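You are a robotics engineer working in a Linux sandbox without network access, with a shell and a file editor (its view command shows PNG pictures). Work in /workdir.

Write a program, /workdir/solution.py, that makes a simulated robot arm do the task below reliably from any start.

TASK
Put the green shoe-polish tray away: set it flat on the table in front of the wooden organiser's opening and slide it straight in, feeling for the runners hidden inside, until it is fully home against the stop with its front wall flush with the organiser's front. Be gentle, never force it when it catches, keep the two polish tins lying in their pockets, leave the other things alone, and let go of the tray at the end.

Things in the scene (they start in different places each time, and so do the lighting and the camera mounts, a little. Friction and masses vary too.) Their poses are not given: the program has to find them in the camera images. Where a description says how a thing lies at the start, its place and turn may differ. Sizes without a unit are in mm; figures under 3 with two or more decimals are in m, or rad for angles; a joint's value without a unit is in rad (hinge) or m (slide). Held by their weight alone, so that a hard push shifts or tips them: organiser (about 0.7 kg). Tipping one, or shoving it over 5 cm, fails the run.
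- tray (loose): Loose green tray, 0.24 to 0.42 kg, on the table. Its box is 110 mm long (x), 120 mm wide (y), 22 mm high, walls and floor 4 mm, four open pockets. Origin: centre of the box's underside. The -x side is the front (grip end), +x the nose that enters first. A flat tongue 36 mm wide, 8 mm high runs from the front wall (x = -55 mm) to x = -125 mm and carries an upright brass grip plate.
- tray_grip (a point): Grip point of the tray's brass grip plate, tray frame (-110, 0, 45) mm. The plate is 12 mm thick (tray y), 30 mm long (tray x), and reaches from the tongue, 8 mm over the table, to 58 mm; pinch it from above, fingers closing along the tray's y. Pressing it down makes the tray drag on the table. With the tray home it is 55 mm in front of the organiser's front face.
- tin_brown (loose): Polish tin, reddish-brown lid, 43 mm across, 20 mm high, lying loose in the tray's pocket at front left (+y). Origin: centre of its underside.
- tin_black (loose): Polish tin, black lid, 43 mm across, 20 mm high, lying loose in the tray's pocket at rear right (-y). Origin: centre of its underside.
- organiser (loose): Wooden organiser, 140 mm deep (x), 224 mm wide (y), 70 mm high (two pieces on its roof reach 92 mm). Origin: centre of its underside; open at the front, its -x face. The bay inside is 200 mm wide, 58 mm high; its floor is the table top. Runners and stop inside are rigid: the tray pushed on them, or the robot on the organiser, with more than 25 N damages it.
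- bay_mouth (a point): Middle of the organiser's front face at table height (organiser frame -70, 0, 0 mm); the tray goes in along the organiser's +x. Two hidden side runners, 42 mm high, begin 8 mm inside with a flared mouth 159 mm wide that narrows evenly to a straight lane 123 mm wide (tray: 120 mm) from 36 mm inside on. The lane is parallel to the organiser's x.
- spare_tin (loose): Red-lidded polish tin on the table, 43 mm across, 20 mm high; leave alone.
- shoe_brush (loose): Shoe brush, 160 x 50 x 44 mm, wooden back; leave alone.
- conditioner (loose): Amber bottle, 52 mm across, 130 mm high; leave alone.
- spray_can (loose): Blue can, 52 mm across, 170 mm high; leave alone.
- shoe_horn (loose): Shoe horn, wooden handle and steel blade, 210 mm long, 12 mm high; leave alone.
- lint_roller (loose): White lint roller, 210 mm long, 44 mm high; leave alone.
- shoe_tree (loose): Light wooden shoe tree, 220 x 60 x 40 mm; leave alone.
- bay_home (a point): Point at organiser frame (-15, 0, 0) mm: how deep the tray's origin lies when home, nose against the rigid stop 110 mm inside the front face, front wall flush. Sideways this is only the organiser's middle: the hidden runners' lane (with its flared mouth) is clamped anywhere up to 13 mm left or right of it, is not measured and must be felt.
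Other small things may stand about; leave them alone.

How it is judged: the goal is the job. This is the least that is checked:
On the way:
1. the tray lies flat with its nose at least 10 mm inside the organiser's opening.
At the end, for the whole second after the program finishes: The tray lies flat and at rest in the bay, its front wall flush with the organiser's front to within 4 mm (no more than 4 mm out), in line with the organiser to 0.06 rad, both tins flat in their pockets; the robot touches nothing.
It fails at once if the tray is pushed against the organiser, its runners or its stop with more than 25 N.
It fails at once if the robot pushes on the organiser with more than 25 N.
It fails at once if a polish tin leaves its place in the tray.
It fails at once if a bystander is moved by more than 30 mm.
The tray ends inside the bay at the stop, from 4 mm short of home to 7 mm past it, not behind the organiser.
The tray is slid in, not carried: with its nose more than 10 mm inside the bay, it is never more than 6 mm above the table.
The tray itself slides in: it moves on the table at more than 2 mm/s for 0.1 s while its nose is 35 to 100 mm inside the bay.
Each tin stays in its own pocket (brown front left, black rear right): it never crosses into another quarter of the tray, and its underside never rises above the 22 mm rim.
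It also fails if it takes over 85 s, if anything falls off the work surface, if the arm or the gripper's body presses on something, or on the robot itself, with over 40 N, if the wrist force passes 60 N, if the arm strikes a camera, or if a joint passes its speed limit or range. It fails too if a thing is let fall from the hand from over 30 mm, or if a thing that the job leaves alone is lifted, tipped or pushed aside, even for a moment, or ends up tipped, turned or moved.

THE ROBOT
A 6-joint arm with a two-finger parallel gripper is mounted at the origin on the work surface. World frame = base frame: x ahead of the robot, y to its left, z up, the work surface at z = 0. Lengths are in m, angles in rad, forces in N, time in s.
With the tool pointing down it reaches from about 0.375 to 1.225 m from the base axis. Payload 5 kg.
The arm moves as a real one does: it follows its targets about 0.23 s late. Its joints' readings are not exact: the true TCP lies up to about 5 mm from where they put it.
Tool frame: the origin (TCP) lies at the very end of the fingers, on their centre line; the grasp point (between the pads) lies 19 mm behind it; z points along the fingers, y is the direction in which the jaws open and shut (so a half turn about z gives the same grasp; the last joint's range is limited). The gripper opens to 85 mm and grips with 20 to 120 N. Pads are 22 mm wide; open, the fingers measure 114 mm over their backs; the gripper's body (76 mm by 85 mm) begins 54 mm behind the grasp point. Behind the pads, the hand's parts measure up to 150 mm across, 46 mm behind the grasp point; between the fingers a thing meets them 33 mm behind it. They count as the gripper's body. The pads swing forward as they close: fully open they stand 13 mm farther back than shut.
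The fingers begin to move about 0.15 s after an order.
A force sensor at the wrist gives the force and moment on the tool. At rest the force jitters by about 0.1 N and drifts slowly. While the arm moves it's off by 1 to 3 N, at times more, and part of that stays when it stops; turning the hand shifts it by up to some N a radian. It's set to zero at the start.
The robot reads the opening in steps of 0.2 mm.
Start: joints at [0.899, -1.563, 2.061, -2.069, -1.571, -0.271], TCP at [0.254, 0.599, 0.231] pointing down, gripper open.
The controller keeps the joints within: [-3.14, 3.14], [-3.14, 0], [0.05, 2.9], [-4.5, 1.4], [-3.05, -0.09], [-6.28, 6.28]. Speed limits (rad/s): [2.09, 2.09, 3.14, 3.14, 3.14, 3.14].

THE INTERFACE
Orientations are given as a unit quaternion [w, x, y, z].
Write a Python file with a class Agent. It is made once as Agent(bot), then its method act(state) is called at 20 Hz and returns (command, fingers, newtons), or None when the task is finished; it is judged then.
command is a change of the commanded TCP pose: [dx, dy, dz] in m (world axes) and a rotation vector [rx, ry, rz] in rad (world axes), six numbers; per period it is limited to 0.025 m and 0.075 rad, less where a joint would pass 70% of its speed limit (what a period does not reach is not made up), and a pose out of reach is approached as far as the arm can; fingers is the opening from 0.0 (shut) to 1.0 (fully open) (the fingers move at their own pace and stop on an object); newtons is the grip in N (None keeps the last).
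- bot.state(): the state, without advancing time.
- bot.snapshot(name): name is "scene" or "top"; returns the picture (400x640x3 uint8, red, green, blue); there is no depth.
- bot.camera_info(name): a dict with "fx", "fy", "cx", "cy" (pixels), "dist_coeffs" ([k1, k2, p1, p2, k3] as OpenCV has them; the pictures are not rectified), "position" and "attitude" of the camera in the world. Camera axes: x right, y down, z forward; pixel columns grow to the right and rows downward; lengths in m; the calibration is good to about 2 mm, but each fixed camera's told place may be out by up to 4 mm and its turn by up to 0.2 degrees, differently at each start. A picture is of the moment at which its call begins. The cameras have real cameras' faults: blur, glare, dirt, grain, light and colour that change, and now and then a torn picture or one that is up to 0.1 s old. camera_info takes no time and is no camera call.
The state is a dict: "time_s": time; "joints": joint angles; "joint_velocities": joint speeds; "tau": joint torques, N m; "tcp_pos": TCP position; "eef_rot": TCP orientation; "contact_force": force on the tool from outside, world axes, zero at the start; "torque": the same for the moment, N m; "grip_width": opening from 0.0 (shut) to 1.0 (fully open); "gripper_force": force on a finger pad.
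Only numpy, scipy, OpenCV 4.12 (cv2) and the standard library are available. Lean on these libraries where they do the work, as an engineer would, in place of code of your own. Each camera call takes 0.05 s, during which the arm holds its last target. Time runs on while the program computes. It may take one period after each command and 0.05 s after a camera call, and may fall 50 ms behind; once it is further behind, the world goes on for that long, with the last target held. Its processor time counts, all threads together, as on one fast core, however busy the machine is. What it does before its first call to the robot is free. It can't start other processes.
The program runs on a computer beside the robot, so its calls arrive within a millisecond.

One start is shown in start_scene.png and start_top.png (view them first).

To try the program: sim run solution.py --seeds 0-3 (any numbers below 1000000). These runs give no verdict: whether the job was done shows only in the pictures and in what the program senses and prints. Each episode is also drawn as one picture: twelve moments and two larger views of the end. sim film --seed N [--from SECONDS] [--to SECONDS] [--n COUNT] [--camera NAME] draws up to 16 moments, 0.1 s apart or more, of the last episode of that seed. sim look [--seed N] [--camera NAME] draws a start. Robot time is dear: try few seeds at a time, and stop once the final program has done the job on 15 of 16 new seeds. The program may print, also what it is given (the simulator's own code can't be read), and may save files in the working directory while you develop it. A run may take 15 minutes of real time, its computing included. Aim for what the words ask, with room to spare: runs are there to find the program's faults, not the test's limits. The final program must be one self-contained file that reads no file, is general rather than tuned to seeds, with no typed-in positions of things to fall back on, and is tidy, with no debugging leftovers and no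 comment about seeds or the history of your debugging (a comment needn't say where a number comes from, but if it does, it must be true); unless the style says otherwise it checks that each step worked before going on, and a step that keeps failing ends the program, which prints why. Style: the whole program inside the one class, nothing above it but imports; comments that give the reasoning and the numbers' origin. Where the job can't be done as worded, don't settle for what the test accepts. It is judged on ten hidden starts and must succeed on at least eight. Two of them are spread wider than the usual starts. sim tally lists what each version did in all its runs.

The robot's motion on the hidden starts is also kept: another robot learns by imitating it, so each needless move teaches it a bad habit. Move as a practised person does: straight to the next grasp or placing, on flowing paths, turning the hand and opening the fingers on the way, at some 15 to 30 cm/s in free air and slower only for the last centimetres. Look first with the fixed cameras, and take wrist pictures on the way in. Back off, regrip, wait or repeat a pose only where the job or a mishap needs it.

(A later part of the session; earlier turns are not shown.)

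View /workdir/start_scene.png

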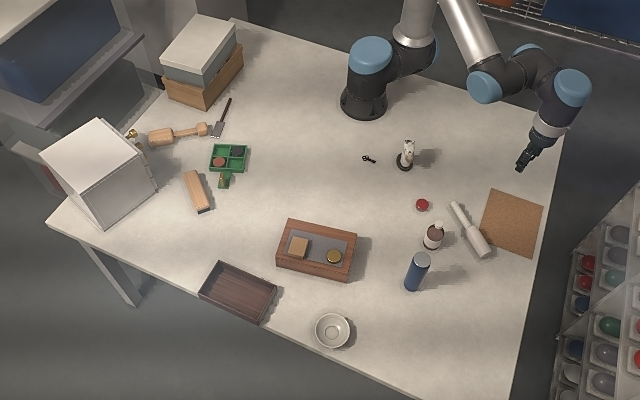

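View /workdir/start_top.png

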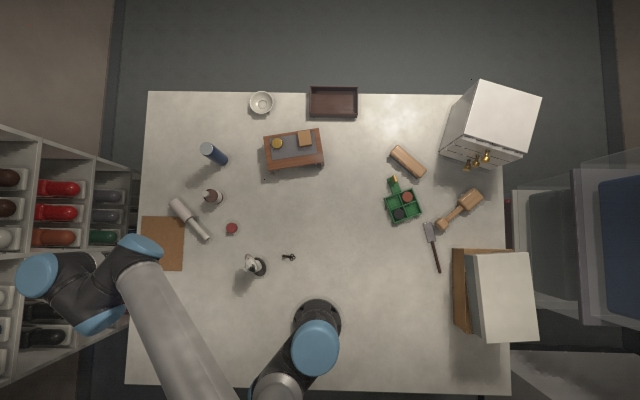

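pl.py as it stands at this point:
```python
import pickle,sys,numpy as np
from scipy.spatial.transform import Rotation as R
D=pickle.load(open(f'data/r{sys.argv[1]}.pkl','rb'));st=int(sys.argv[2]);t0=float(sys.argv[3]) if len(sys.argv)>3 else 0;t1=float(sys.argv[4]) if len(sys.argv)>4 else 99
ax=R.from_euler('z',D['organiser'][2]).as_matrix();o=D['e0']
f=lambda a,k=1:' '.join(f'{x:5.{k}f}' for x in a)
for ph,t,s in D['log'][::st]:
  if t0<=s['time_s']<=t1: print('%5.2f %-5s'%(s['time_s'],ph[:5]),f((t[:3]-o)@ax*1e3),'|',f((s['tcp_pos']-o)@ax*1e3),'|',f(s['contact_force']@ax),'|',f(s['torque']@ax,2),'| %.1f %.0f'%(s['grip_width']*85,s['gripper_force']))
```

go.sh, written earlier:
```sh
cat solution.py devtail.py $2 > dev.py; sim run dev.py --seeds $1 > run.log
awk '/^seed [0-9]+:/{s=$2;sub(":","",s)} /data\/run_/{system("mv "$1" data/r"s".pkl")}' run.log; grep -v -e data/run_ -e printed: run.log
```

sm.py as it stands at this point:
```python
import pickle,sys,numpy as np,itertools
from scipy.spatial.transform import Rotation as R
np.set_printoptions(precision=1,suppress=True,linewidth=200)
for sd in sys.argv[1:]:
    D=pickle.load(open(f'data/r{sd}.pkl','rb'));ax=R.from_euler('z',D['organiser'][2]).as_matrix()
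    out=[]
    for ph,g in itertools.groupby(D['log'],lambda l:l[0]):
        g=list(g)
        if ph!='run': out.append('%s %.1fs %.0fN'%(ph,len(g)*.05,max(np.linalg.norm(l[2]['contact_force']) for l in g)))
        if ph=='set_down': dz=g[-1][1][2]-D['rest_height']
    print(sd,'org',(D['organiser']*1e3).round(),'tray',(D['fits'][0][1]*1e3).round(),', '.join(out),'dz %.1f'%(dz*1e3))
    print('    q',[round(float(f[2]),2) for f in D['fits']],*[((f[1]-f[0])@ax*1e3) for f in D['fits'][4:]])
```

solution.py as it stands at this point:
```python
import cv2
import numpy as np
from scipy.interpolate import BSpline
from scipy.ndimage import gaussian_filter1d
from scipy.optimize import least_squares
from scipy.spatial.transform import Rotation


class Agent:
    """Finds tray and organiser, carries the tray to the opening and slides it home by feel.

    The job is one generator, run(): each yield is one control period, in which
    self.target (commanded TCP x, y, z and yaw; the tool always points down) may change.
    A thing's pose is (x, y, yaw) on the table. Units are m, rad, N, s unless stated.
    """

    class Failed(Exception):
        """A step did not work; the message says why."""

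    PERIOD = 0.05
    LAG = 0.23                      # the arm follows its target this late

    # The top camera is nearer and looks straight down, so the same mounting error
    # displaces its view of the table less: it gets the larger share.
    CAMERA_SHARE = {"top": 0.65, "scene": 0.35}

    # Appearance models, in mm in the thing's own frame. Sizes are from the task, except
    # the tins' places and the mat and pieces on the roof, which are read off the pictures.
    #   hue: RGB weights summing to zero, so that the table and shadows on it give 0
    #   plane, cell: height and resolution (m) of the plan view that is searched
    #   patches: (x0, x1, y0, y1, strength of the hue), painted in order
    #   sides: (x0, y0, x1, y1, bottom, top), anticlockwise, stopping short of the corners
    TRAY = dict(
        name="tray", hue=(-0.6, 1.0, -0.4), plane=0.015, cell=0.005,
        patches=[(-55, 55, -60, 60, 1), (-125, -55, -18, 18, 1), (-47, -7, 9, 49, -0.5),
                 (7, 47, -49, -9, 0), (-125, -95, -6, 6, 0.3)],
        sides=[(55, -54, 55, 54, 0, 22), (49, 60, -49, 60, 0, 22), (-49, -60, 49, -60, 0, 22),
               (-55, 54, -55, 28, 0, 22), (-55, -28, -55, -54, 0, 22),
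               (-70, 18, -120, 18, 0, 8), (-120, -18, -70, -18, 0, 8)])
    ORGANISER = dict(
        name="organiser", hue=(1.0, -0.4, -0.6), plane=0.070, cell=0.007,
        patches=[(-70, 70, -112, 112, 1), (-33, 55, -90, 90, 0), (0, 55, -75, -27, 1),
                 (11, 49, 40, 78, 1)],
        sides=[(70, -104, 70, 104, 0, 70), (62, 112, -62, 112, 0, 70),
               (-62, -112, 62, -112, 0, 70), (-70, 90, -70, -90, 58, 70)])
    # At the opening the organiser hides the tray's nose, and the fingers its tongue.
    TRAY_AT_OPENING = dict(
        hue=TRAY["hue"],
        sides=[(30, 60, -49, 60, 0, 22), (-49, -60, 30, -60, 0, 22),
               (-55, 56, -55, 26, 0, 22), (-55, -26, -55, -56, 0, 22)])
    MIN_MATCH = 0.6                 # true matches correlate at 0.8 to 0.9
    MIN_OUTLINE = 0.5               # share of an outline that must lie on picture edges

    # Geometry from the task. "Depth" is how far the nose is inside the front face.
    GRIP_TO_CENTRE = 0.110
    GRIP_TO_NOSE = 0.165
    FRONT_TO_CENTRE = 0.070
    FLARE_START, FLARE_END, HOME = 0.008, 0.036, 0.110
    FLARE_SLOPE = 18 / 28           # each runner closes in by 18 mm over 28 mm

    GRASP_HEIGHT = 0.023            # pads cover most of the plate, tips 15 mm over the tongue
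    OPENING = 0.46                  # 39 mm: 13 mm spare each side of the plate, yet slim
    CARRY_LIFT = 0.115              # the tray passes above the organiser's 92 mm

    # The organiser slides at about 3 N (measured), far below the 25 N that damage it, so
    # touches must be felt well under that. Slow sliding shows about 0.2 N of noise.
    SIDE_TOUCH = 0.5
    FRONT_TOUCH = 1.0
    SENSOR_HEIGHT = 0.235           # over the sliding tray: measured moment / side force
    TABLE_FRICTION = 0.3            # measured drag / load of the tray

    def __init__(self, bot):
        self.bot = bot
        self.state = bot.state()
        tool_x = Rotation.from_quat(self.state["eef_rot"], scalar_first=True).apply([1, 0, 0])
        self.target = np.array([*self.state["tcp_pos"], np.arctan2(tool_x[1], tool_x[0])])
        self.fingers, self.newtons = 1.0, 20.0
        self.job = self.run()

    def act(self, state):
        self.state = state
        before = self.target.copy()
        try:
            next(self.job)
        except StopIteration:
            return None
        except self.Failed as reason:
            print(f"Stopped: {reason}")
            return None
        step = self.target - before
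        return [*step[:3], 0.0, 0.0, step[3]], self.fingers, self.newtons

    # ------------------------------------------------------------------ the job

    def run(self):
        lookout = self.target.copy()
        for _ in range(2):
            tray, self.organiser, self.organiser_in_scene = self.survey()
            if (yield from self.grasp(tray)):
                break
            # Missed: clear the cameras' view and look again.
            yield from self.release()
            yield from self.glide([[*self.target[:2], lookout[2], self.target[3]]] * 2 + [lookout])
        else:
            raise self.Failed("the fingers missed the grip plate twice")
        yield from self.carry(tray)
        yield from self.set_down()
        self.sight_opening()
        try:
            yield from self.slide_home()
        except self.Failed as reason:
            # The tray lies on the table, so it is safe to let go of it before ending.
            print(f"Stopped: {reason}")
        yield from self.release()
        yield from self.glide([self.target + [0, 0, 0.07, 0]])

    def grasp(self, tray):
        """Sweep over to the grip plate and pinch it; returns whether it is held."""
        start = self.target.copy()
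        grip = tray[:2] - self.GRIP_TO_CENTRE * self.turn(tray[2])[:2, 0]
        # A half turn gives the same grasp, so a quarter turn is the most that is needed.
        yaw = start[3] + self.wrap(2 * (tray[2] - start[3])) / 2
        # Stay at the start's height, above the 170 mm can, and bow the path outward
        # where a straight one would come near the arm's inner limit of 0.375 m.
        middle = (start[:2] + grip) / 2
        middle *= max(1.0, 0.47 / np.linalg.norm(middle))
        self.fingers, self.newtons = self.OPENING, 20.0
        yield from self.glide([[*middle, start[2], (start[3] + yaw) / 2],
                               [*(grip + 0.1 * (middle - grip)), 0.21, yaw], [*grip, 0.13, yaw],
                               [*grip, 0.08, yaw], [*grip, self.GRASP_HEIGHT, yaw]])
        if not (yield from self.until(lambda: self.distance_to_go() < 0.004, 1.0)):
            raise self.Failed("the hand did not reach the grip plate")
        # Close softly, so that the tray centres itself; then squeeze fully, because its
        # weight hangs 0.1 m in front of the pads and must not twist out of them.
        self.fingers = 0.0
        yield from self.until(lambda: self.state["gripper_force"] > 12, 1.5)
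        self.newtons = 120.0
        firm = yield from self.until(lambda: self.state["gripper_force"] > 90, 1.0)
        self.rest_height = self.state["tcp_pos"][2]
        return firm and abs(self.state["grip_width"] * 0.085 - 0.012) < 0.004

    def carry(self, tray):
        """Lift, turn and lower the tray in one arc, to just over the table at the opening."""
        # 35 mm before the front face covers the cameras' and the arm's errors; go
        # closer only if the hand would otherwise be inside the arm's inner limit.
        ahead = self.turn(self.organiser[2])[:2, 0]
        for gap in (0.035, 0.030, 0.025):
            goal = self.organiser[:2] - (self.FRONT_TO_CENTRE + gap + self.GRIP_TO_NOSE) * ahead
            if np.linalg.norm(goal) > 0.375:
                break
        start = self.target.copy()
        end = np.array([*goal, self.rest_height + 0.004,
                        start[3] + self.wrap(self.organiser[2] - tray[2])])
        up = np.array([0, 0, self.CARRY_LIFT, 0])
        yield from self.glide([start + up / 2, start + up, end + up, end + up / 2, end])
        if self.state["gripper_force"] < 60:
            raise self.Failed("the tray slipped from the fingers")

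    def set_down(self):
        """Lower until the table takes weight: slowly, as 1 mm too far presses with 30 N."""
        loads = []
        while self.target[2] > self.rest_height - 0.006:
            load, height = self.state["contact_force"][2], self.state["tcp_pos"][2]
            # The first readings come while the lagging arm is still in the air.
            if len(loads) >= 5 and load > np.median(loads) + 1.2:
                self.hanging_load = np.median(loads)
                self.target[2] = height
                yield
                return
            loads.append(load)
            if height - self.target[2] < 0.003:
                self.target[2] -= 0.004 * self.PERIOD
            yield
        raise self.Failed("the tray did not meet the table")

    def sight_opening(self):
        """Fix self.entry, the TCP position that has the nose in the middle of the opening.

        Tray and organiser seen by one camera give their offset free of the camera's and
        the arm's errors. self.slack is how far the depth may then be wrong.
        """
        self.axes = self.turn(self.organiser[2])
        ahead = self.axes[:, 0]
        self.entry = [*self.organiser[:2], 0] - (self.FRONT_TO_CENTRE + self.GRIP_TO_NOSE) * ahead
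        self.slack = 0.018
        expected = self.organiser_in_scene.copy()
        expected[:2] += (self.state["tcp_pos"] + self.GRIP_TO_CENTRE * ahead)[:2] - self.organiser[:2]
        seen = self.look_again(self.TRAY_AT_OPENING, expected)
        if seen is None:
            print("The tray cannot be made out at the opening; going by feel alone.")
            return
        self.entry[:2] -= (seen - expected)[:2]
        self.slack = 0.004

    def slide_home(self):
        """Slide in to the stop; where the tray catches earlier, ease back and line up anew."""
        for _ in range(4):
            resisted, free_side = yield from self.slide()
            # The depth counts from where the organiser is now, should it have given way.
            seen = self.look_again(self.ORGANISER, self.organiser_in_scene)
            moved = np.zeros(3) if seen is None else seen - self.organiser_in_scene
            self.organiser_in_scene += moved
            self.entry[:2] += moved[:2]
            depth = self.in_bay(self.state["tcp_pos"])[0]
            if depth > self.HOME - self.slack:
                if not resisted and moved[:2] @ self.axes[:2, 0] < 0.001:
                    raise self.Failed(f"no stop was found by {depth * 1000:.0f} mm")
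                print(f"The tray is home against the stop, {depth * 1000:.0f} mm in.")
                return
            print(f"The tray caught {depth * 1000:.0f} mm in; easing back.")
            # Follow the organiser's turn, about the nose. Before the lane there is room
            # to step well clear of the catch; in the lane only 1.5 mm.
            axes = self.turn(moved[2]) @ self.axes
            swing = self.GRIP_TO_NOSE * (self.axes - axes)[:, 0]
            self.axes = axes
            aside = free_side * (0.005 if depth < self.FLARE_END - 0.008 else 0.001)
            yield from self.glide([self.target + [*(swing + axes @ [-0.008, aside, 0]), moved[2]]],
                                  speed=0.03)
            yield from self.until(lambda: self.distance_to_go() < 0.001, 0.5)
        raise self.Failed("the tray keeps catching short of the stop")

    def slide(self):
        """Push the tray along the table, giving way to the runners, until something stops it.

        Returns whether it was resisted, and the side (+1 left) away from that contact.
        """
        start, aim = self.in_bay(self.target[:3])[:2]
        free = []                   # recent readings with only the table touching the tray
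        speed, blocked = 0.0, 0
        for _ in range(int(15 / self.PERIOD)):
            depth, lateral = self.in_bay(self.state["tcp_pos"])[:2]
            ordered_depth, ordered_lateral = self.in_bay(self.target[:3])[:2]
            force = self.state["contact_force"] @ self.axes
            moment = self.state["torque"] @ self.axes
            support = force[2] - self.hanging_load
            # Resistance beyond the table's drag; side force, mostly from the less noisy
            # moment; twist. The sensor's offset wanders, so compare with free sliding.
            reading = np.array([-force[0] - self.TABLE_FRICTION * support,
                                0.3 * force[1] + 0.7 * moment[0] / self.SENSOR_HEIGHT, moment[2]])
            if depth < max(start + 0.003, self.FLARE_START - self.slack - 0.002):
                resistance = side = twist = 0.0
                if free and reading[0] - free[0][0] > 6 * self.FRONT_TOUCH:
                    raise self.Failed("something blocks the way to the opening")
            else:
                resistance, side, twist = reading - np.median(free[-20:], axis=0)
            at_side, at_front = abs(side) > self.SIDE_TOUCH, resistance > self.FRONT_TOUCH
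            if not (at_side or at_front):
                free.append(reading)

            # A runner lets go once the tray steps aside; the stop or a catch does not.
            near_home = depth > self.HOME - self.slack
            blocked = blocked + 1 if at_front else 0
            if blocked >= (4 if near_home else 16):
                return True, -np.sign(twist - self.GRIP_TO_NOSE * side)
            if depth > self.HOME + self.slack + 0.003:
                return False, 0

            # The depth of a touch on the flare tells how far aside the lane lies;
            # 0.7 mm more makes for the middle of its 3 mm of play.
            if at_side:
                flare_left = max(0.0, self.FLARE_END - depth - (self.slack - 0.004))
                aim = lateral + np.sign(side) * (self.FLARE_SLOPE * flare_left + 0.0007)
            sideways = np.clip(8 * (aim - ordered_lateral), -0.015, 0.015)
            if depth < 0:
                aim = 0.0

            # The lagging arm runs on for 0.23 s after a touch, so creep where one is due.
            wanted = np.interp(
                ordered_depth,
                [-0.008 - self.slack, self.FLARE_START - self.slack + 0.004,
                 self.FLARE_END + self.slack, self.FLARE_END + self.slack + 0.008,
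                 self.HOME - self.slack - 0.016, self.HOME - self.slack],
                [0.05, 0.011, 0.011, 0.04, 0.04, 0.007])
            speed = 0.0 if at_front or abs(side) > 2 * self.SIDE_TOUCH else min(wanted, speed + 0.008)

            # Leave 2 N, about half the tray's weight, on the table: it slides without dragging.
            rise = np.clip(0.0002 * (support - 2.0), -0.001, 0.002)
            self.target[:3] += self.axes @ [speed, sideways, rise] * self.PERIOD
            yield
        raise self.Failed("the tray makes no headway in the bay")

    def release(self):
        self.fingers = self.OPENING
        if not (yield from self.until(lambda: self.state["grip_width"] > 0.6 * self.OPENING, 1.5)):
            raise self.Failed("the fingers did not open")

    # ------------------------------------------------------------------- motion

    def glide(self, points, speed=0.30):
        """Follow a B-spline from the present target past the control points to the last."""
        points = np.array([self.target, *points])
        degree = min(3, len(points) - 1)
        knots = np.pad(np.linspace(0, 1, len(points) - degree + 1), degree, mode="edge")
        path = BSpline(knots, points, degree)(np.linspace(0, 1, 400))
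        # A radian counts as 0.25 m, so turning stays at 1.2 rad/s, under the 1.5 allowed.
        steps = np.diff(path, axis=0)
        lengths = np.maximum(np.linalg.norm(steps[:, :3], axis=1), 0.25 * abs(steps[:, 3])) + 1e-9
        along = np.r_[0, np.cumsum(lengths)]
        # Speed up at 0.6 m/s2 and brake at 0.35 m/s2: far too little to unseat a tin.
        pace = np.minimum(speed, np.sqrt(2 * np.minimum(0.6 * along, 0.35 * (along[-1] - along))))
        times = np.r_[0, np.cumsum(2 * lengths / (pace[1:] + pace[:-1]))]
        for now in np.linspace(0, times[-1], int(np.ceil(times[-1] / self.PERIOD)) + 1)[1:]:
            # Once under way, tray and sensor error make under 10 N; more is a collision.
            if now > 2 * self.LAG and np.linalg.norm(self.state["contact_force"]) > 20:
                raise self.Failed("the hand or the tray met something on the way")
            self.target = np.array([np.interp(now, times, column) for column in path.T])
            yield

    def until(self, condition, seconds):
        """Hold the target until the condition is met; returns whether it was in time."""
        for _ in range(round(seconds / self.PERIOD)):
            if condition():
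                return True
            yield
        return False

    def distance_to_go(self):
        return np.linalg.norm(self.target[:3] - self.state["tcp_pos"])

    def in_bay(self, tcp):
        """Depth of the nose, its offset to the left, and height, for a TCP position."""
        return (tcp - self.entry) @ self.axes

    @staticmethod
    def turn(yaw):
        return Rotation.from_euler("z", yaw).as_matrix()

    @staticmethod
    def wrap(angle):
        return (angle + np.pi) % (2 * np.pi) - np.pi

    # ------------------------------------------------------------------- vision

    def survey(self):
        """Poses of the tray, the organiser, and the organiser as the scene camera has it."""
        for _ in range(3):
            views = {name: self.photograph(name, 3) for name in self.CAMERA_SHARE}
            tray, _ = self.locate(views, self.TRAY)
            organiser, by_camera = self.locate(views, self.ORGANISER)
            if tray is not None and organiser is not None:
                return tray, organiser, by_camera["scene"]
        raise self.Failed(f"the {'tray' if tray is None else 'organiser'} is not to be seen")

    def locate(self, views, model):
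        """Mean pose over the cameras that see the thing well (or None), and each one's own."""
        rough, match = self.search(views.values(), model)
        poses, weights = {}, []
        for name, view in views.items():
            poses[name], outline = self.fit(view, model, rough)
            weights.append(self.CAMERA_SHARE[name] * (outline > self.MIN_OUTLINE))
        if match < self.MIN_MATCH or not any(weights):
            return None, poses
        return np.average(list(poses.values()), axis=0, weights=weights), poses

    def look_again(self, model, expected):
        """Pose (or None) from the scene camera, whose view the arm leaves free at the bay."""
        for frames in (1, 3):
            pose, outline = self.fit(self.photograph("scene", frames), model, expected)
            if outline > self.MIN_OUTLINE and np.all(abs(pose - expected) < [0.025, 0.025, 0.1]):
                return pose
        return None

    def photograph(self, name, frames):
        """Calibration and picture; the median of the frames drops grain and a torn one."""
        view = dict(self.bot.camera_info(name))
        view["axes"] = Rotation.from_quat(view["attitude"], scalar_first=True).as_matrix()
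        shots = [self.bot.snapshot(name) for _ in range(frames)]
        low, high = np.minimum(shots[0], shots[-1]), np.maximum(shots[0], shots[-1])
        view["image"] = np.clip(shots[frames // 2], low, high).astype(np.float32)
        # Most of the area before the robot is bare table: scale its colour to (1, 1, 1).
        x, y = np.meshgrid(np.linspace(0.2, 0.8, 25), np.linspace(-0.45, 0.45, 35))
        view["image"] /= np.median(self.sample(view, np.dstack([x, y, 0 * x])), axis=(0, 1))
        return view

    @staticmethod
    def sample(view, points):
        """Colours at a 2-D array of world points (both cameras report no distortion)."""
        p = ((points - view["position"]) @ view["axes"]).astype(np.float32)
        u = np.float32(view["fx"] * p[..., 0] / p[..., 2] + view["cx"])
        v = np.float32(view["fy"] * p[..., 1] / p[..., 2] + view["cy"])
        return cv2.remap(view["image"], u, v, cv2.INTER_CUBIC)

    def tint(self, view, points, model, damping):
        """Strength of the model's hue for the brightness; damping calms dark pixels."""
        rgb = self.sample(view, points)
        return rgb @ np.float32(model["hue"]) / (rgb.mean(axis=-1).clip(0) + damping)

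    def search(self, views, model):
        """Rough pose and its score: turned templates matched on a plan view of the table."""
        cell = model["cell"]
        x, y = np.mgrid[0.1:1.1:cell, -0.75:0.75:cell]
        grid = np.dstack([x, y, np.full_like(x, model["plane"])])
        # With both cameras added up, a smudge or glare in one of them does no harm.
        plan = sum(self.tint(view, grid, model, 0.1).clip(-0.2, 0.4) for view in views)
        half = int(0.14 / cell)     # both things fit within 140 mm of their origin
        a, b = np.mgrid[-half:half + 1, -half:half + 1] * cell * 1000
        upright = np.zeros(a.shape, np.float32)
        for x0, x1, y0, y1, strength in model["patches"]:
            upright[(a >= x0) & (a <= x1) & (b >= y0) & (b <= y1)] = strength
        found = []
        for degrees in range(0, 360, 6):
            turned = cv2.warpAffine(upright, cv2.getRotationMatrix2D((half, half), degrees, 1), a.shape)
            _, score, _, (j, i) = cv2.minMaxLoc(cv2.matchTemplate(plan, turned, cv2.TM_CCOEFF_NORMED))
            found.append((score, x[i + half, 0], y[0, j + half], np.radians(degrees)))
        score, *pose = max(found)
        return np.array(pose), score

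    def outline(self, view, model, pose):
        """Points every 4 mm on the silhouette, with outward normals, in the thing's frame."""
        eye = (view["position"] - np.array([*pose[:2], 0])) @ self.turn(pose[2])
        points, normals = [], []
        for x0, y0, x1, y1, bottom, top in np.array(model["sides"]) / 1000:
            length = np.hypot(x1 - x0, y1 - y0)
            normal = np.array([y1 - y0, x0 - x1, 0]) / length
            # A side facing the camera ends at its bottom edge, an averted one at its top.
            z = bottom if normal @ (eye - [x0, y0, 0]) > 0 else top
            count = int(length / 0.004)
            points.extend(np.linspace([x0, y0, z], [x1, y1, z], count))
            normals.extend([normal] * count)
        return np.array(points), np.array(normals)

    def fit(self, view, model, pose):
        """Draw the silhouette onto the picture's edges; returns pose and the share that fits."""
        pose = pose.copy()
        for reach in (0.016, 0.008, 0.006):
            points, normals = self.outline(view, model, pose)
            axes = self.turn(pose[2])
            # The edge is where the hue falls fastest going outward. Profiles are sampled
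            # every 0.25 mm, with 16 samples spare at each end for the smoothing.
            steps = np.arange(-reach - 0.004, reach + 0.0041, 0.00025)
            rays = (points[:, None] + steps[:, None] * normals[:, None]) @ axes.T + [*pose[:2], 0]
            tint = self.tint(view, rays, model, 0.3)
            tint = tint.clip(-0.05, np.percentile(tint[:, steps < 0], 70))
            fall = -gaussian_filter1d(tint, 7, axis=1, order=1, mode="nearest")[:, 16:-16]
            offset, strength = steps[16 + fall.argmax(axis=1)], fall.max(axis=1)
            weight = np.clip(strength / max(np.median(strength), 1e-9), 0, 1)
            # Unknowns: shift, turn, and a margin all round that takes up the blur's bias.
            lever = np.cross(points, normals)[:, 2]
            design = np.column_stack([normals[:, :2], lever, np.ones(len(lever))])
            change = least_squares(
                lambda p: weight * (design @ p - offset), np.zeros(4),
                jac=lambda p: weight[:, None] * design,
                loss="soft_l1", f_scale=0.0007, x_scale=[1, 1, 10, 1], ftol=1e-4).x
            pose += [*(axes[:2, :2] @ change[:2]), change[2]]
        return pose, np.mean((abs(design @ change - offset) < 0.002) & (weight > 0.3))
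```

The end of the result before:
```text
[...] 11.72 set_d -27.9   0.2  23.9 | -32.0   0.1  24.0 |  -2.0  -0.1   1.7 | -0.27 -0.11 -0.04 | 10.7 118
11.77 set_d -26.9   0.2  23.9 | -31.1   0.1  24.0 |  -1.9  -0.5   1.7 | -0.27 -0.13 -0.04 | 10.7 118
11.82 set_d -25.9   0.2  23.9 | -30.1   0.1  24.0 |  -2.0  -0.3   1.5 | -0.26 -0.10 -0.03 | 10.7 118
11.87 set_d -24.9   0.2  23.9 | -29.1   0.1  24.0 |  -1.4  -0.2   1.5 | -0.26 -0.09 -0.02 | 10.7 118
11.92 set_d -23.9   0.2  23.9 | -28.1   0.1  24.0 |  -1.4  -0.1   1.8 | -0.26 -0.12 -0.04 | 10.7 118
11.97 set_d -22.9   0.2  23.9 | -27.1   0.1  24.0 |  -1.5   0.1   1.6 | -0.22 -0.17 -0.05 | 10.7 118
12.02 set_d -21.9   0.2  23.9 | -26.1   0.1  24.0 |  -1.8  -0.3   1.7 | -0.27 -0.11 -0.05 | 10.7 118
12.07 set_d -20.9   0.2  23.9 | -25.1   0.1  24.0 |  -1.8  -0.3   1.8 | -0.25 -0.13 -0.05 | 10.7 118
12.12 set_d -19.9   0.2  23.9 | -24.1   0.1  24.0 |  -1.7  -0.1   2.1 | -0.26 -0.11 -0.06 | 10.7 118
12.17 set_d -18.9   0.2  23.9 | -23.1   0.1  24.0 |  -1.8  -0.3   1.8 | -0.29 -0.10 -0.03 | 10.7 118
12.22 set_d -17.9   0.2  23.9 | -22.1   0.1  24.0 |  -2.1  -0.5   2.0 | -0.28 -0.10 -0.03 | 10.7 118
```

```bash
cd /workdir; python3 - <<'E'
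s=open('solution.py').read()
def rep(a,b):
    global s
    assert s.count(a)==1,a
    s=s.replace(a,b)
def body(a,b,new):
    global s
    s=s[:s.index(a)]+new+s[s.index(b):]
rep('''    self.target (commanded TCP x, y, z and yaw; the tool always points down) may change.
''','''    self.target (commanded TCP x, y, z and yaw, tool pointing down) may change, and
    self.tilt (a small rotation vector that levels the tray).
''')
rep('''        self.fingers, self.newtons = 1.0, 20.0
''','''        self.tilt = np.zeros(3)
        self.fingers, self.newtons = 1.0, 20.0
''')
rep("        before = self.target.copy()\n","        target, tilt = self.target.copy(), self.tilt.copy()\n")
rep('''        step = self.target - before
        return [*step[:3], 0.0, 0.0, step[3]], self.fingers''','''        step = self.target - target
        return [*step[:3], *(self.tilt - tilt)[:2], step[3]], self.fingers''')
rep("self.rest_height + 0.004,","self.rest_height + 0.005,")
body("    def set_down(","    def sight_opening(",'''    def set_down(self):
        """Lower the tray until it lies flat: slowly, as 1 mm too far presses with 30 N.

        The nose hangs a few mm low and lands first, softly (3 N per mm, measured). From
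        there the hand rolls about the nose's edge until the tongue lands as well.
        """
        nose_up = -self.turn(self.organiser[2])[:, 1]
        loads, nose_landed = [], None
        for _ in range(int(6 / self.PERIOD)):
            load, height = self.state["contact_force"][2], self.state["tcp_pos"][2]
            # The first readings come while the lagging arm is still in the air.
            support = load - np.median(loads) if len(loads) >= 5 else 0.0
            if nose_landed is None:
                if support > 1.4:
                    nose_landed = height
                else:
                    loads.append(load)
            flat = support > 4.0
            if flat:
                self.target[2] = height + 0.0003    # takes back the arm's run-on
            elif self.target[2] > max(height - 0.003, self.rest_height - 0.008):
                self.target[2] -= 0.004 * self.PERIOD
            if nose_landed is not None:
                self.tilt = nose_up * max(0.0, nose_landed - self.target[2]) / self.GRIP_TO_NOSE
            yield
            if flat:
                self.hanging_load = np.median(loads)
                return
        raise self.Failed("the tray did not come to lie on the table")

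''')
rep("        self.slack = 0.004\n","        self.slack = 0.006\n")
rep('''            if depth > self.HOME - self.slack:
                if not''','''            # Askew by 0.04 rad (3 mm of play in a 74 mm lane), a wedge feels like the stop.
            if depth > self.HOME - self.slack and abs(moved[2]) < 0.04:
                if not''')
body("    def slide(self)","    def release(",'''    def slide(self):
        """Push the tray along the table, giving way to the runners, until something stops it.

        Returns whether it was resisted, and the side (+1 left) away from that contact.
        """
        start, aim = self.in_bay(self.target[:3])[:2]
        if start < -self.slack:
            aim = 0.0               # from outside, the middle is the best guess at the lane
        free = []                   # readings with only the table touching the tray
        speed, blocked = 0.0, 0
        for _ in range(int(15 / self.PERIOD)):
            depth, lateral = self.in_bay(self.state["tcp_pos"])[:2]
            ordered_depth, ordered_lateral = self.in_bay(self.target[:3])[:2]
            support, reading = self.feel()

            # The sensor's offset wanders, so a touch is a change from the last second of
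            # free sliding. Short of the runners only a plain obstruction counts.
            change = reading - np.median(free[-20:] or [reading], axis=0)
            if depth < max(start + 0.003, self.FLARE_START - self.slack):
                if change[0] > 6 * self.FRONT_TOUCH:
                    raise self.Failed("something blocks the way to the opening")
                change[:] = 0
            resistance, side, twist = change
            # During a step aside the table drags the other way by up to 1 N: not a runner.
            stepping = abs(aim - lateral) > 0.0005
            drag = 1.0 if stepping and side * (aim - lateral) < 0 else 0.0
            at_side, at_front = abs(side) > self.SIDE_TOUCH + drag, resistance > self.FRONT_TOUCH
            if not (at_side or at_front or stepping and len(free) >= 20):
                free.append(reading)

            # A runner lets go once the tray has stepped aside (0.8 s is ample); the stop
            # or a catch does not. Near home 0.2 s of resistance is enough to rule out noise.
            blocked = blocked + 1 if at_front else 0
            if blocked >= (4 if depth > self.HOME - self.slack else 16):
                return True, -np.sign(twist - self.GRIP_TO_NOSE * side)
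            if depth > self.HOME + self.slack + 0.003:
                return False, 0

            # The depth of a touch on the flare tells how far aside the lane lies, as far
            # as that depth is known; 1.2 mm more makes for the middle of the 3 mm of play.
            if at_side:
                flare_left = max(0.0, self.FLARE_END - depth - (self.slack - self.SLACK_SEEN))
                aim = lateral + np.sign(side) * (self.FLARE_SLOPE * flare_left + 0.0012)
            sideways = np.clip(8 * (aim - ordered_lateral), -0.018, 0.018)

            # The lagging arm runs on after a touch, so creep in the flare and before the stop.
            wanted = np.interp(
                ordered_depth,
                [-self.slack, self.FLARE_START + 0.008 - self.slack,
                 self.FLARE_END + self.slack, self.FLARE_END + self.slack + 0.005,
                 self.HOME - self.slack - 0.013, self.HOME - self.slack + 0.002],
                [0.05, 0.013, 0.013, 0.04, 0.04, 0.007])
            speed = 0.0 if at_front else min(wanted, speed + 0.008)

            # Leave 2 N, about half the tray's weight, on the table: it slides without dragging.
            rise = np.clip(0.00015 * (support - 2.0), -0.001, 0.002)
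            self.target[:3] += self.axes @ [speed, sideways, rise] * self.PERIOD
            yield
        raise self.Failed("the tray makes no headway in the bay")

    def feel(self):
        """The table's support, and (resistance beyond its drag, force to the left, twist)."""
        force = self.state["contact_force"] @ self.axes
        moment = self.state["torque"] @ self.axes
        support = force[2] - self.hanging_load
        # The side force shows with less noise in the moment that it makes at the wrist.
        side = 0.3 * force[1] + 0.7 * moment[0] / self.SENSOR_HEIGHT
        return support, np.array([-force[0] - self.TABLE_FRICTION * support, side, moment[2]])

''')
rep("self.slack = 0.006","self.slack = self.SLACK_SEEN")
rep("self.slack = 0.018","self.slack = self.SLACK_BLIND")
rep('''over 28 mm
''','''over 28 mm
    # How far the depth may be wrong with and without a picture of the tray at the opening.
    SLACK_SEEN, SLACK_BLIND = 0.006, 0.018
''')
open('solution.py','w').write(s)
E
sed -i "s/'dz %.1f'%(dz\*1e3)/'dz %.1f tilt %.3f'%(dz*1e3,np.linalg.norm(D['tilt']))/" sm.py
bash go.sh 3,5,6,8,9,10; python3 sm.py 3 5 6 8 9 10;  python3 pl.py 3 2 8.8 19
```

```text
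seed 3: ran (20.62 s, 0.07 s of it while the program computed)
  peaks (forces smoothed over 0.04 s; joint_speed as a share of its limit): {'wrist_N': 14.85, 'joint_speed': 0.54}
    The tray is home against the stop, 112 mm in.
seed 5: ran (18.32 s, 0.07 s of it while the program computed)
  peaks (forces smoothed over 0.04 s; joint_speed as a share of its limit): {'wrist_N': 14.68, 'joint_speed': 0.41}
    The tray is home against the stop, 111 mm in.
seed 6: ran (18.22 s, 0.07 s of it while the program computed)
  peaks (forces smoothed over 0.04 s; joint_speed as a share of its limit): {'wrist_N': 10.48, 'joint_speed': 0.32}
    The tray is home against the stop, 109 mm in.
seed 8: ran (18.42 s, 0.07 s of it while the program computed)
  peaks (forces smoothed over 0.04 s; joint_speed as a share of its limit): {'wrist_N': 7.94, 'joint_speed': 0.32}
    The tray is home against the stop, 111 mm in.
seed 9: ran (18.97 s, 0.07 s of it while the program computed)
  peaks (forces smoothed over 0.04 s; joint_speed as a share of its limit): {'wrist_N': 14.51, 'joint_speed': 0.5}
    The tray is home against the stop, 110 mm in.
seed 10: ran (18.98 s, 0.08 s of it while the program computed)
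  peaks (forces smoothed over 0.04 s; joint_speed as a share of its limit): {'wrist_N': 13.7, 'joint_speed': 0.44}
    The tray is home against the stop, 111 mm in.
seed 3 drawn, picture: /workdir/pics/film_24_3.png
seed 5 drawn, picture: /workdir/pics/film_24_5.png
seed 6 drawn, picture: /workdir/pics/film_24_6.png
seed 8 drawn, picture: /workdir/pics/film_24_8.png
seed 9 drawn, picture: /workdir/pics/film_24_9.png
seed 10 drawn, picture: /workdir/pics/film_24_10.png
6 run
3 org [677. 109.  36.] tray [ 542. -283. 2103.] grasp 5.2s 11N, carry 2.9s 6N, set_down 1.8s 14N, slide 7.9s 4N, release 0.2s 4N dz -0.3 tilt 0.017
    q [0.83, 0.74, 0.77, 0.94, 0.73, 0.89] [ -1.6   1.1 -18.4] [ 1.4  0.8 -3.3]
5 org [ 699.   89. 6197.] tray [ 500. -168. 5536.] grasp 4.1s 21N, carry 2.0s 14N, set_down 1.7s 15N, slide 7.7s 4N, release 0.2s 4N dz 0.3 tilt 0.001
    q [0.91, 0.79, 0.99, 0.8, 0.65, 0.78] [ 1.4 -1.8  1.6] [ 1.7  0.6 -4. ]
6 org [ 706.   45. 6234.] tray [ 622. -287. 5162.] grasp 4.5s 10N, carry 2.1s 6N, set_down 1.7s 11N, slide 6.9s 6N, release 0.2s 5N dz 0.1 tilt 0.001
    q [0.85, 0.74, 0.97, 0.98, 0.92, 0.93] [0.4 1.5 6.8] [ 1.2 -0.4  6.9]
8 org [696.  91. 115.] tray [ 520. -213. 4875.] grasp 4.2s 13N, carry 2.4s 7N, set_down 1.7s 7N, slide 7.2s 3N, release 0.2s 2N dz 0.3 tilt 0.000
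    q [0.86, 0.83, 0.99, 0.99, 0.81, 0.98] [0.2 2.8 9.9] [ 1.2 -0.9  8.4]
9 org [636. 163. 112.] tray [ 510. -150. 1422.] grasp 4.7s 14N, carry 2.6s 8N, set_down 1.7s 14N, slide 7.1s 5N, release 0.2s 4N dz 0.1 tilt 0.013
    q [0.84, 0.79, 0.93, 0.91, 0.58, 0.86] [-6.   5.4 18.6] [ 0.8 -0.4  6.3]
10 org [ 701.  -34. 6138.] tray [ 512. -108. 1773.] grasp 4.5s 14N, carry 2.7s 7N, set_down 1.7s 13N, slide 7.1s 4N, release 0.2s 3N dz 0.1 tilt 0.016
    q [0.92, 0.59, 0.97, 0.92, 0.92, 0.92] [-8.9  7.5  6.6] [ 0.6 -0.3  6.4]
 8.87 set_d -36.6   1.1  26.9 | -37.0   1.2  27.6 |  -0.1  -0.5  -4.9 | -0.03  0.44  0.02 | 10.5 117
 8.97 set_d -36.6   1.1  26.5 | -37.0   1.2  27.1 |   0.2  -0.0  -4.9 |  0.01  0.44 -0.02 | 10.5 117
 9.07 set_d -36.6   1.1  26.1 | -37.0   1.2  26.7 |   0.1   0.3  -4.8 |  0.04  0.41 -0.01 | 10.5 117
 9.17 set_d -36.6   1.1  25.7 | -37.0   1.2  26.3 |  -0.1  -0.1  -4.5 | -0.00  0.44  0.00 | 10.5 117
 9.27 set_d -36.6   1.1  25.3 | -37.0   1.2  26.0 |  -0.5  -0.1  -3.6 | -0.02  0.34 -0.01 | 10.5 117
 9.37 set_d -36.6   1.1  24.9 | -36.9   1.2  25.6 |  -0.8  -0.2  -2.7 | -0.11  0.25 -0.01 | 10.5 117
 9.47 set_d -36.6   1.1  24.5 | -36.8   1.1  25.3 |  -0.8  -0.3  -2.3 | -0.13  0.22 -0.02 | 10.5 117
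 9.57 set_d -36.6   1.1  24.1 | -36.8   1.2  24.8 |  -0.5  -0.5  -2.2 | -0.14  0.26 -0.04 | 10.5 117
 9.67 set_d -36.6   1.1  23.7 | -36.8   1.2  24.4 |  -0.5  -0.5  -2.4 | -0.14  0.26 -0.04 | 10.5 117
 9.77 set_d -36.6   1.1  23.3 | -36.8   1.2  24.0 |  -0.5  -0.4  -2.3 | -0.17  0.30 -0.06 | 10.5 117
 9.87 set_d -36.6   1.1  22.9 | -36.8   1.2  23.6 |  -0.6  -0.3  -2.6 | -0.16  0.29 -0.03 | 10.5 117
 9.97 set_d -36.6   1.1  22.5 | -36.8   1.2  23.2 |  -0.6  -0.6  -2.5 | -0.15  0.31 -0.04 | 10.5 117
10.07 set_d -36.6   1.1  22.1 | -36.8   1.2  22.8 |  -0.9   0.4  -1.0 | -0.10  0.44 -0.00 | 10.7 117
10.17 set_d -36.6   1.1  23.0 | -36.5   1.1  22.7 |  -4.8   0.6  13.5 | -0.06  1.67 -0.02 | 10.7 119
10.32 slide -35.4   0.4  23.1 | -36.5   1.0  22.7 |   0.6  -1.0  -1.2 | -0.27  0.18 -0.01 | 10.7 118
10.42 slide -32.6   0.1  23.2 | -36.3   0.9  22.8 |  -1.3   0.3  -1.5 | -0.05  0.50 -0.02 | 10.7 117
10.52 slide -28.2   0.1  23.2 | -35.0   0.6  22.9 |  -1.3  -0.1  -2.5 | -0.08  0.46 -0.00 | 10.7 117
10.62 slide -23.2   0.0  23.2 | -32.4   0.4  22.9 |  -0.9  -0.7  -3.3 | -0.13  0.37 -0.05 | 10.5 117
10.72 slide -18.2   0.0  23.2 | -28.5   0.2  23.0 |  -0.3  -0.4  -3.7 | -0.10  0.38 -0.05 | 10.5 117
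10.82 slide -13.2   0.0  23.2 | -24.0   0.1  23.0 |  -0.7  -0.2  -3.0 | -0.14  0.40 -0.02 | 10.5 117
10.92 slide  -8.2   0.0  23.2 | -19.2   0.1  23.0 |  -0.9  -0.7  -3.1 | -0.09  0.41 -0.02 | 10.5 117
11.02 slide  -3.2   0.0  23.1 | -14.3   0.0  23.0 |  -0.3  -0.4  -3.4 | -0.11  0.35 -0.04 | 10.5 117
11.12 slide   0.9   0.0  23.1 |  -9.3   0.0  23.0 |  -0.4  -0.4  -3.3 | -0.12  0.41 -0.00 | 10.5 117
11.22 slide   4.1   0.0  23.1 |  -4.6   0.0  23.0 |  -0.4  -0.4  -3.0 | -0.11  0.31 -0.06 | 10.5 117
11.32 slide   6.6   0.0  23.1 |  -0.6   0.0  23.0 |  -0.9  -0.6  -3.3 | -0.11  0.37 -0.02 | 10.5 117
11.42 slide   8.6   0.0  23.1 |   2.8   0.0  23.0 |  -0.4  -0.3  -3.0 | -0.11  0.31 -0.04 | 10.5 117
11.52 slide  10.1   0.0  23.1 |   5.5   0.0  23.0 |  -0.7  -0.4  -2.8 | -0.17  0.38 -0.01 | 10.5 117
11.62 slide  11.4   0.0  23.1 |   7.6   0.0  23.0 |  -0.5  -0.2  -2.9 | -0.14  0.29 -0.04 | 10.7 117
11.72 slide  12.7   0.0  23.1 |   9.3   0.0  23.0 |  -0.9  -0.4  -2.7 | -0.16  0.36 -0.02 | 10.5 117
11.82 slide  14.0   0.0  23.1 |  10.8   0.0  22.9 |  -1.0  -0.4  -2.9 | -0.12  0.37 -0.03 | 10.7 117
11.92 slide  15.3   0.0  23.1 |  12.2   0.0  22.9 |  -0.3  -0.2  -2.8 | -0.16  0.32 -0.05 | 10.5 117
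12.02 slide  16.6   0.0  23.1 |  13.5   0.0  22.9 |  -0.9  -0.5  -2.5 | -0.16  0.40 -0.01 | 10.5 117
12.12 slide  17.9   0.0  23.1 |  14.8   0.0  22.9 |  -0.7  -0.2  -2.4 | -0.11  0.34 -0.04 | 10.7 117
12.22 slide  19.2   0.0  23.1 |  16.1   0.0  22.9 |  -0.8  -0.3  -2.7 | -0.14  0.32 -0.06 | 10.5 117
12.32 slide  20.5   0.0  23.1 |  17.4   0.0  23.0 |  -0.8  -0.5  -2.5 | -0.17  0.38 -0.02 | 10.5 117
12.42 slide  21.8   0.0  23.1 |  18.7   0.0  23.0 |  -0.8  -0.4  -2.5 | -0.15  0.37 -0.03 | 10.7 117
12.52 slide  23.1   0.0  23.1 |  20.0   0.0  23.0 |  -0.7  -0.4  -2.7 | -0.15  0.31 -0.04 | 10.5 117
12.62 slide  24.4   0.0  23.1 |  21.3   0.0  23.0 |  -0.6  -0.4  -2.7 | -0.19  0.36 -0.04 | 10.5 117
12.72 slide  25.7   0.0  23.1 |  22.6   0.0  23.0 |  -1.0  -0.2  -2.5 | -0.13  0.37 -0.03 | 10.7 117
12.82 slide  27.0   0.0  23.1 |  23.9   0.0  23.0 |  -0.9  -0.2  -2.7 | -0.14  0.32 -0.04 | 10.7 117
12.92 slide  28.3   0.0  23.2 |  25.2   0.0  23.0 |  -0.4  -0.3  -2.7 | -0.14  0.36 -0.04 | 10.5 117
13.02 slide  29.6   0.0  23.2 |  26.5   0.0  23.0 |  -0.7  -0.3  -2.6 | -0.15  0.38 -0.01 | 10.5 117
13.12 slide  30.3  -0.9  23.2 |  27.7  -0.0  22.9 |  -3.0  -1.6  -1.4 | -0.59  0.86 -0.14 | 10.7 117
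13.22 slide  30.3  -2.7  23.2 |  28.8  -0.3  22.9 |  -2.5  -1.2  -1.6 | -0.47  0.77 -0.14 | 10.7 117
13.32 slide  30.3  -4.5  23.2 |  29.5  -1.2  23.0 |  -0.9  -0.1  -2.4 | -0.04  0.31  0.02 | 10.5 117
13.42 slide  31.3  -5.6  23.2 |  29.8  -2.6  23.0 |  -0.3   0.0  -3.0 |  0.00  0.21  0.06 | 10.5 117
13.52 slide  32.6  -6.0  23.2 |  30.3  -4.0  23.0 |  -0.3  -0.0  -3.0 | -0.04  0.26  0.04 | 10.5 117
13.62 slide  33.9  -6.2  23.2 |  31.2  -5.0  23.0 |  -0.4  -0.2  -3.1 | -0.07  0.30  0.02 | 10.5 117
13.72 slide  35.2  -6.3  23.2 |  32.3  -5.6  23.0 |  -0.7  -0.4  -2.6 | -0.12  0.36  0.01 | 10.5 117
13.82 slide  36.5  -6.3  23.2 |  33.5  -6.0  23.0 |  -0.6  -0.5  -2.5 | -0.12  0.35  0.01 | 10.5 117
13.92 slide  37.8  -6.3  23.2 |  34.7  -6.1  23.0 |  -0.6  -0.3  -2.7 | -0.13  0.34 -0.03 | 10.5 117
14.02 slide  39.1  -6.3  23.2 |  36.0  -6.2  23.0 |  -0.8  -0.3  -2.4 | -0.15  0.37 -0.00 | 10.5 117
14.12 slide  40.4  -6.3  23.2 |  37.3  -6.2  23.0 |  -1.4  -0.3  -2.5 | -0.17  0.45  0.00 | 10.5 117
14.22 slide  41.1  -6.7  23.2 |  38.5  -6.3  23.0 |  -2.9  -1.6  -1.6 | -0.60  0.87 -0.15 | 10.7 117
14.32 slide  41.1  -7.2  23.2 |  39.6  -6.4  23.0 |  -2.6  -1.7  -1.9 | -0.59  0.82 -0.14 | 10.7 117
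14.42 slide  41.1  -7.6  23.2 |  40.2  -6.8  23.0 |  -2.4  -1.4  -1.9 | -0.47  0.77 -0.09 | 10.7 117
14.52 slide  41.1  -7.9  23.3 |  40.5  -7.1  23.0 |  -1.8  -0.8  -2.4 | -0.30  0.59 -0.03 | 10.7 117
14.62 slide  41.5  -8.2  23.3 |  40.6  -7.5  23.0 |  -1.2  -0.3  -2.7 | -0.14  0.45  0.01 | 10.5 117
14.72 slide  42.8  -8.3  23.3 |  40.9  -7.8  23.1 |  -1.0   0.2  -3.0 | -0.04  0.35  0.03 | 10.5 117
14.82 slide  44.7  -8.3  23.3 |  41.5  -8.0  23.1 |  -1.1  -0.3  -3.0 | -0.06  0.40  0.00 | 10.7 117
14.92 slide  47.9  -8.3  23.3 |  42.7  -8.1  23.1 |  -1.1  -0.6  -3.0 | -0.13  0.37 -0.04 | 10.5 117
15.02 slide  51.9  -8.3  23.3 |  44.8  -8.2  23.1 |  -1.3  -0.5  -3.0 | -0.11  0.38 -0.03 | 10.7 117
15.12 slide  55.9  -8.3  23.3 |  47.7  -8.2  23.1 |  -0.5  -0.6  -2.5 | -0.15  0.36 -0.00 | 10.5 117
15.22 slide  59.9  -8.3  23.3 |  51.3  -8.3  23.1 |  -0.8  -0.3  -2.7 | -0.12  0.31 -0.05 | 10.5 117
15.32 slide  63.9  -8.3  23.3 |  55.1  -8.3  23.1 |  -1.2  -0.4  -2.6 | -0.15  0.38 -0.01 | 10.5 117
15.42 slide  67.9  -8.3  23.3 |  59.0  -8.3  23.1 |  -0.4  -0.2  -3.0 | -0.15  0.32 -0.06 | 10.5 117
15.52 slide  71.9  -8.3  23.3 |  63.0  -8.3  23.1 |  -0.4  -0.3  -2.9 | -0.11  0.34 -0.02 | 10.7 117
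15.62 slide  75.9  -8.3  23.3 |  67.0  -8.3  23.1 |  -0.5  -0.1  -2.3 | -0.16  0.37 -0.03 | 10.5 117
15.72 slide  79.9  -8.3  23.3 |  71.0  -8.3  23.1 |  -0.1  -0.5  -2.9 | -0.15  0.31 -0.06 | 10.5 117
15.82 slide  83.9  -8.3  23.3 |  75.0  -8.3  23.1 |  -0.9  -0.4  -2.6 | -0.12  0.34 -0.05 | 10.7 117
15.92 slide  87.9  -8.3  23.3 |  79.0  -8.3  23.1 |  -0.9  -0.6  -2.6 | -0.16  0.38 -0.01 | 10.5 117
16.02 slide  91.9  -8.3  23.3 |  83.0  -8.3  23.1 |  -0.8  -0.8  -3.0 | -0.17  0.32 -0.05 | 10.5 117
16.12 slide  95.5  -8.3  23.3 |  87.0  -8.3  23.1 |  -1.2  -0.2  -2.9 | -0.13  0.35 -0.05 | 10.7 117
16.22 slide  98.3  -8.3  23.3 |  90.8  -8.3  23.1 |  -0.5  -0.6  -2.1 | -0.16  0.37 -0.01 | 10.5 117
16.32 slide 100.6  -8.3  23.3 |  94.3  -8.3  23.1 |  -0.5  -0.7  -2.5 | -0.17  0.31 -0.02 | 10.5 117
16.42 slide 102.4  -8.3  23.3 |  97.2  -8.3  23.1 |  -1.3  -0.4  -2.2 | -0.16  0.32 -0.06 | 10.7 117
16.52 slide 103.8  -8.3  23.3 |  99.6  -8.3  23.1 |  -1.1  -0.6  -2.2 | -0.15  0.37 -0.02 | 10.5 117
16.62 slide 104.9  -8.3  23.3 | 101.5  -8.3  23.1 |  -0.7  -0.2  -2.4 | -0.16  0.31 -0.07 | 10.5 117
16.72 slide 105.8  -8.3  23.3 | 103.1  -8.3  23.1 |  -0.9  -0.7  -2.2 | -0.15  0.36 -0.01 | 10.7 117
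16.82 slide 106.5  -8.3  23.3 | 104.3  -8.3  23.1 |  -0.8  -0.4  -2.8 | -0.15  0.29 -0.05 | 10.5 117
16.92 slide 107.2  -8.3  23.3 | 105.2  -8.3  23.1 |  -1.0  -0.1  -2.4 | -0.17  0.33 -0.06 | 10.5 117
17.02 slide 107.9  -8.3  23.3 | 106.1  -8.3  23.1 |  -0.8  -0.2  -2.2 | -0.17  0.33 -0.01 | 10.5 117
17.12 slide 108.6  -8.3  23.3 | 106.8  -8.3  23.1 |  -0.7  -0.2  -2.2 | -0.14  0.37 -0.06 | 10.7 117
17.22 slide 109.3  -8.3  23.3 | 107.5  -8.3  23.1 |  -0.5  -0.1  -2.3 | -0.15  0.31 -0.02 | 10.7 117
17.32 slide 110.0  -8.3  23.3 | 108.2  -8.3  23.1 |  -0.7  -0.3  -2.4 | -0.16  0.36 -0.05 | 10.5 117
17.42 slide 110.7  -8.3  23.3 | 108.9  -8.3  23.1 |  -0.9  -0.6  -2.2 | -0.19  0.36 -0.03 | 10.5 117
17.52 slide 111.4  -8.3  23.4 | 109.6  -8.3  23.1 |  -0.8  -0.1  -2.7 | -0.15  0.33 -0.06 | 10.7 117
17.62 slide 112.1  -8.3  23.4 | 110.3  -8.3  23.2 |  -0.7  -0.3  -2.4 | -0.16  0.33 -0.02 | 10.5 117
17.72 slide 112.8  -8.3  23.4 | 111.0  -8.3  23.2 |  -0.6  -0.1  -2.3 | -0.14  0.33 -0.04 | 10.7 117
17.82 slide 113.5  -8.3  23.4 | 111.7  -8.3  23.2 |  -0.5  -0.1  -2.5 | -0.15  0.29 -0.05 | 10.5 117
17.92 slide 114.2  -8.3  23.4 | 112.3  -8.3  23.1 |  -4.2   1.0  -0.1 |  0.02  1.24 -0.04 | 10.7 118
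18.02 slide 114.2  -7.5  23.4 | 112.9  -8.2  23.1 |  -4.0  -0.0  -0.1 | -0.14  1.11 -0.14 | 10.7 118
18.17 relea 114.2  -7.3  23.4 | 113.5  -7.8  23.1 |  -3.1  -1.3  -1.3 | -0.42  0.97 -0.28 | 10.7 118
18.27 relea 114.2  -7.3  23.4 | 113.6  -7.6  23.1 |  -3.0  -1.7  -1.6 | -0.55  0.94 -0.37 | 10.7 118
18.37 relea 114.2  -7.3  23.4 | 114.1  -7.4  23.4 |   0.2  -0.5  -0.0 | -0.00  0.03 -0.00 | 23.8 0
18.47 run   114.2  -7.3  26.4 | 114.2  -7.4  23.5 |   0.2  -0.7  -0.3 | -0.02  0.04  0.00 | 38.1 0
18.57 run   114.2  -7.3  35.3 | 114.1  -7.3  24.5 |   0.3  -0.5  -0.6 | -0.04  0.05 -0.01 | 39.2 0
18.67 run   114.2  -7.3  50.1 | 114.1  -7.3  28.6 |  -0.5   0.1  -1.0 | -0.02  0.05  0.01 | 39.2 0
18.77 run   114.2  -7.3  65.7 | 114.1  -7.3  37.3 |  -0.3  -0.1  -1.1 | -0.02  0.03  0.01 | 39.2 0
18.87 run   114.2  -7.3  77.9 | 114.3  -7.4  49.7 |  -0.4  -0.3  -0.3 | -0.03  0.03  0.00 | 39.2 0
18.97 run   114.2  -7.3  86.5 | 114.5  -7.4  62.8 |  -0.0   0.0   0.3 | -0.04  0.04 -0.02 | 39.2 0
```

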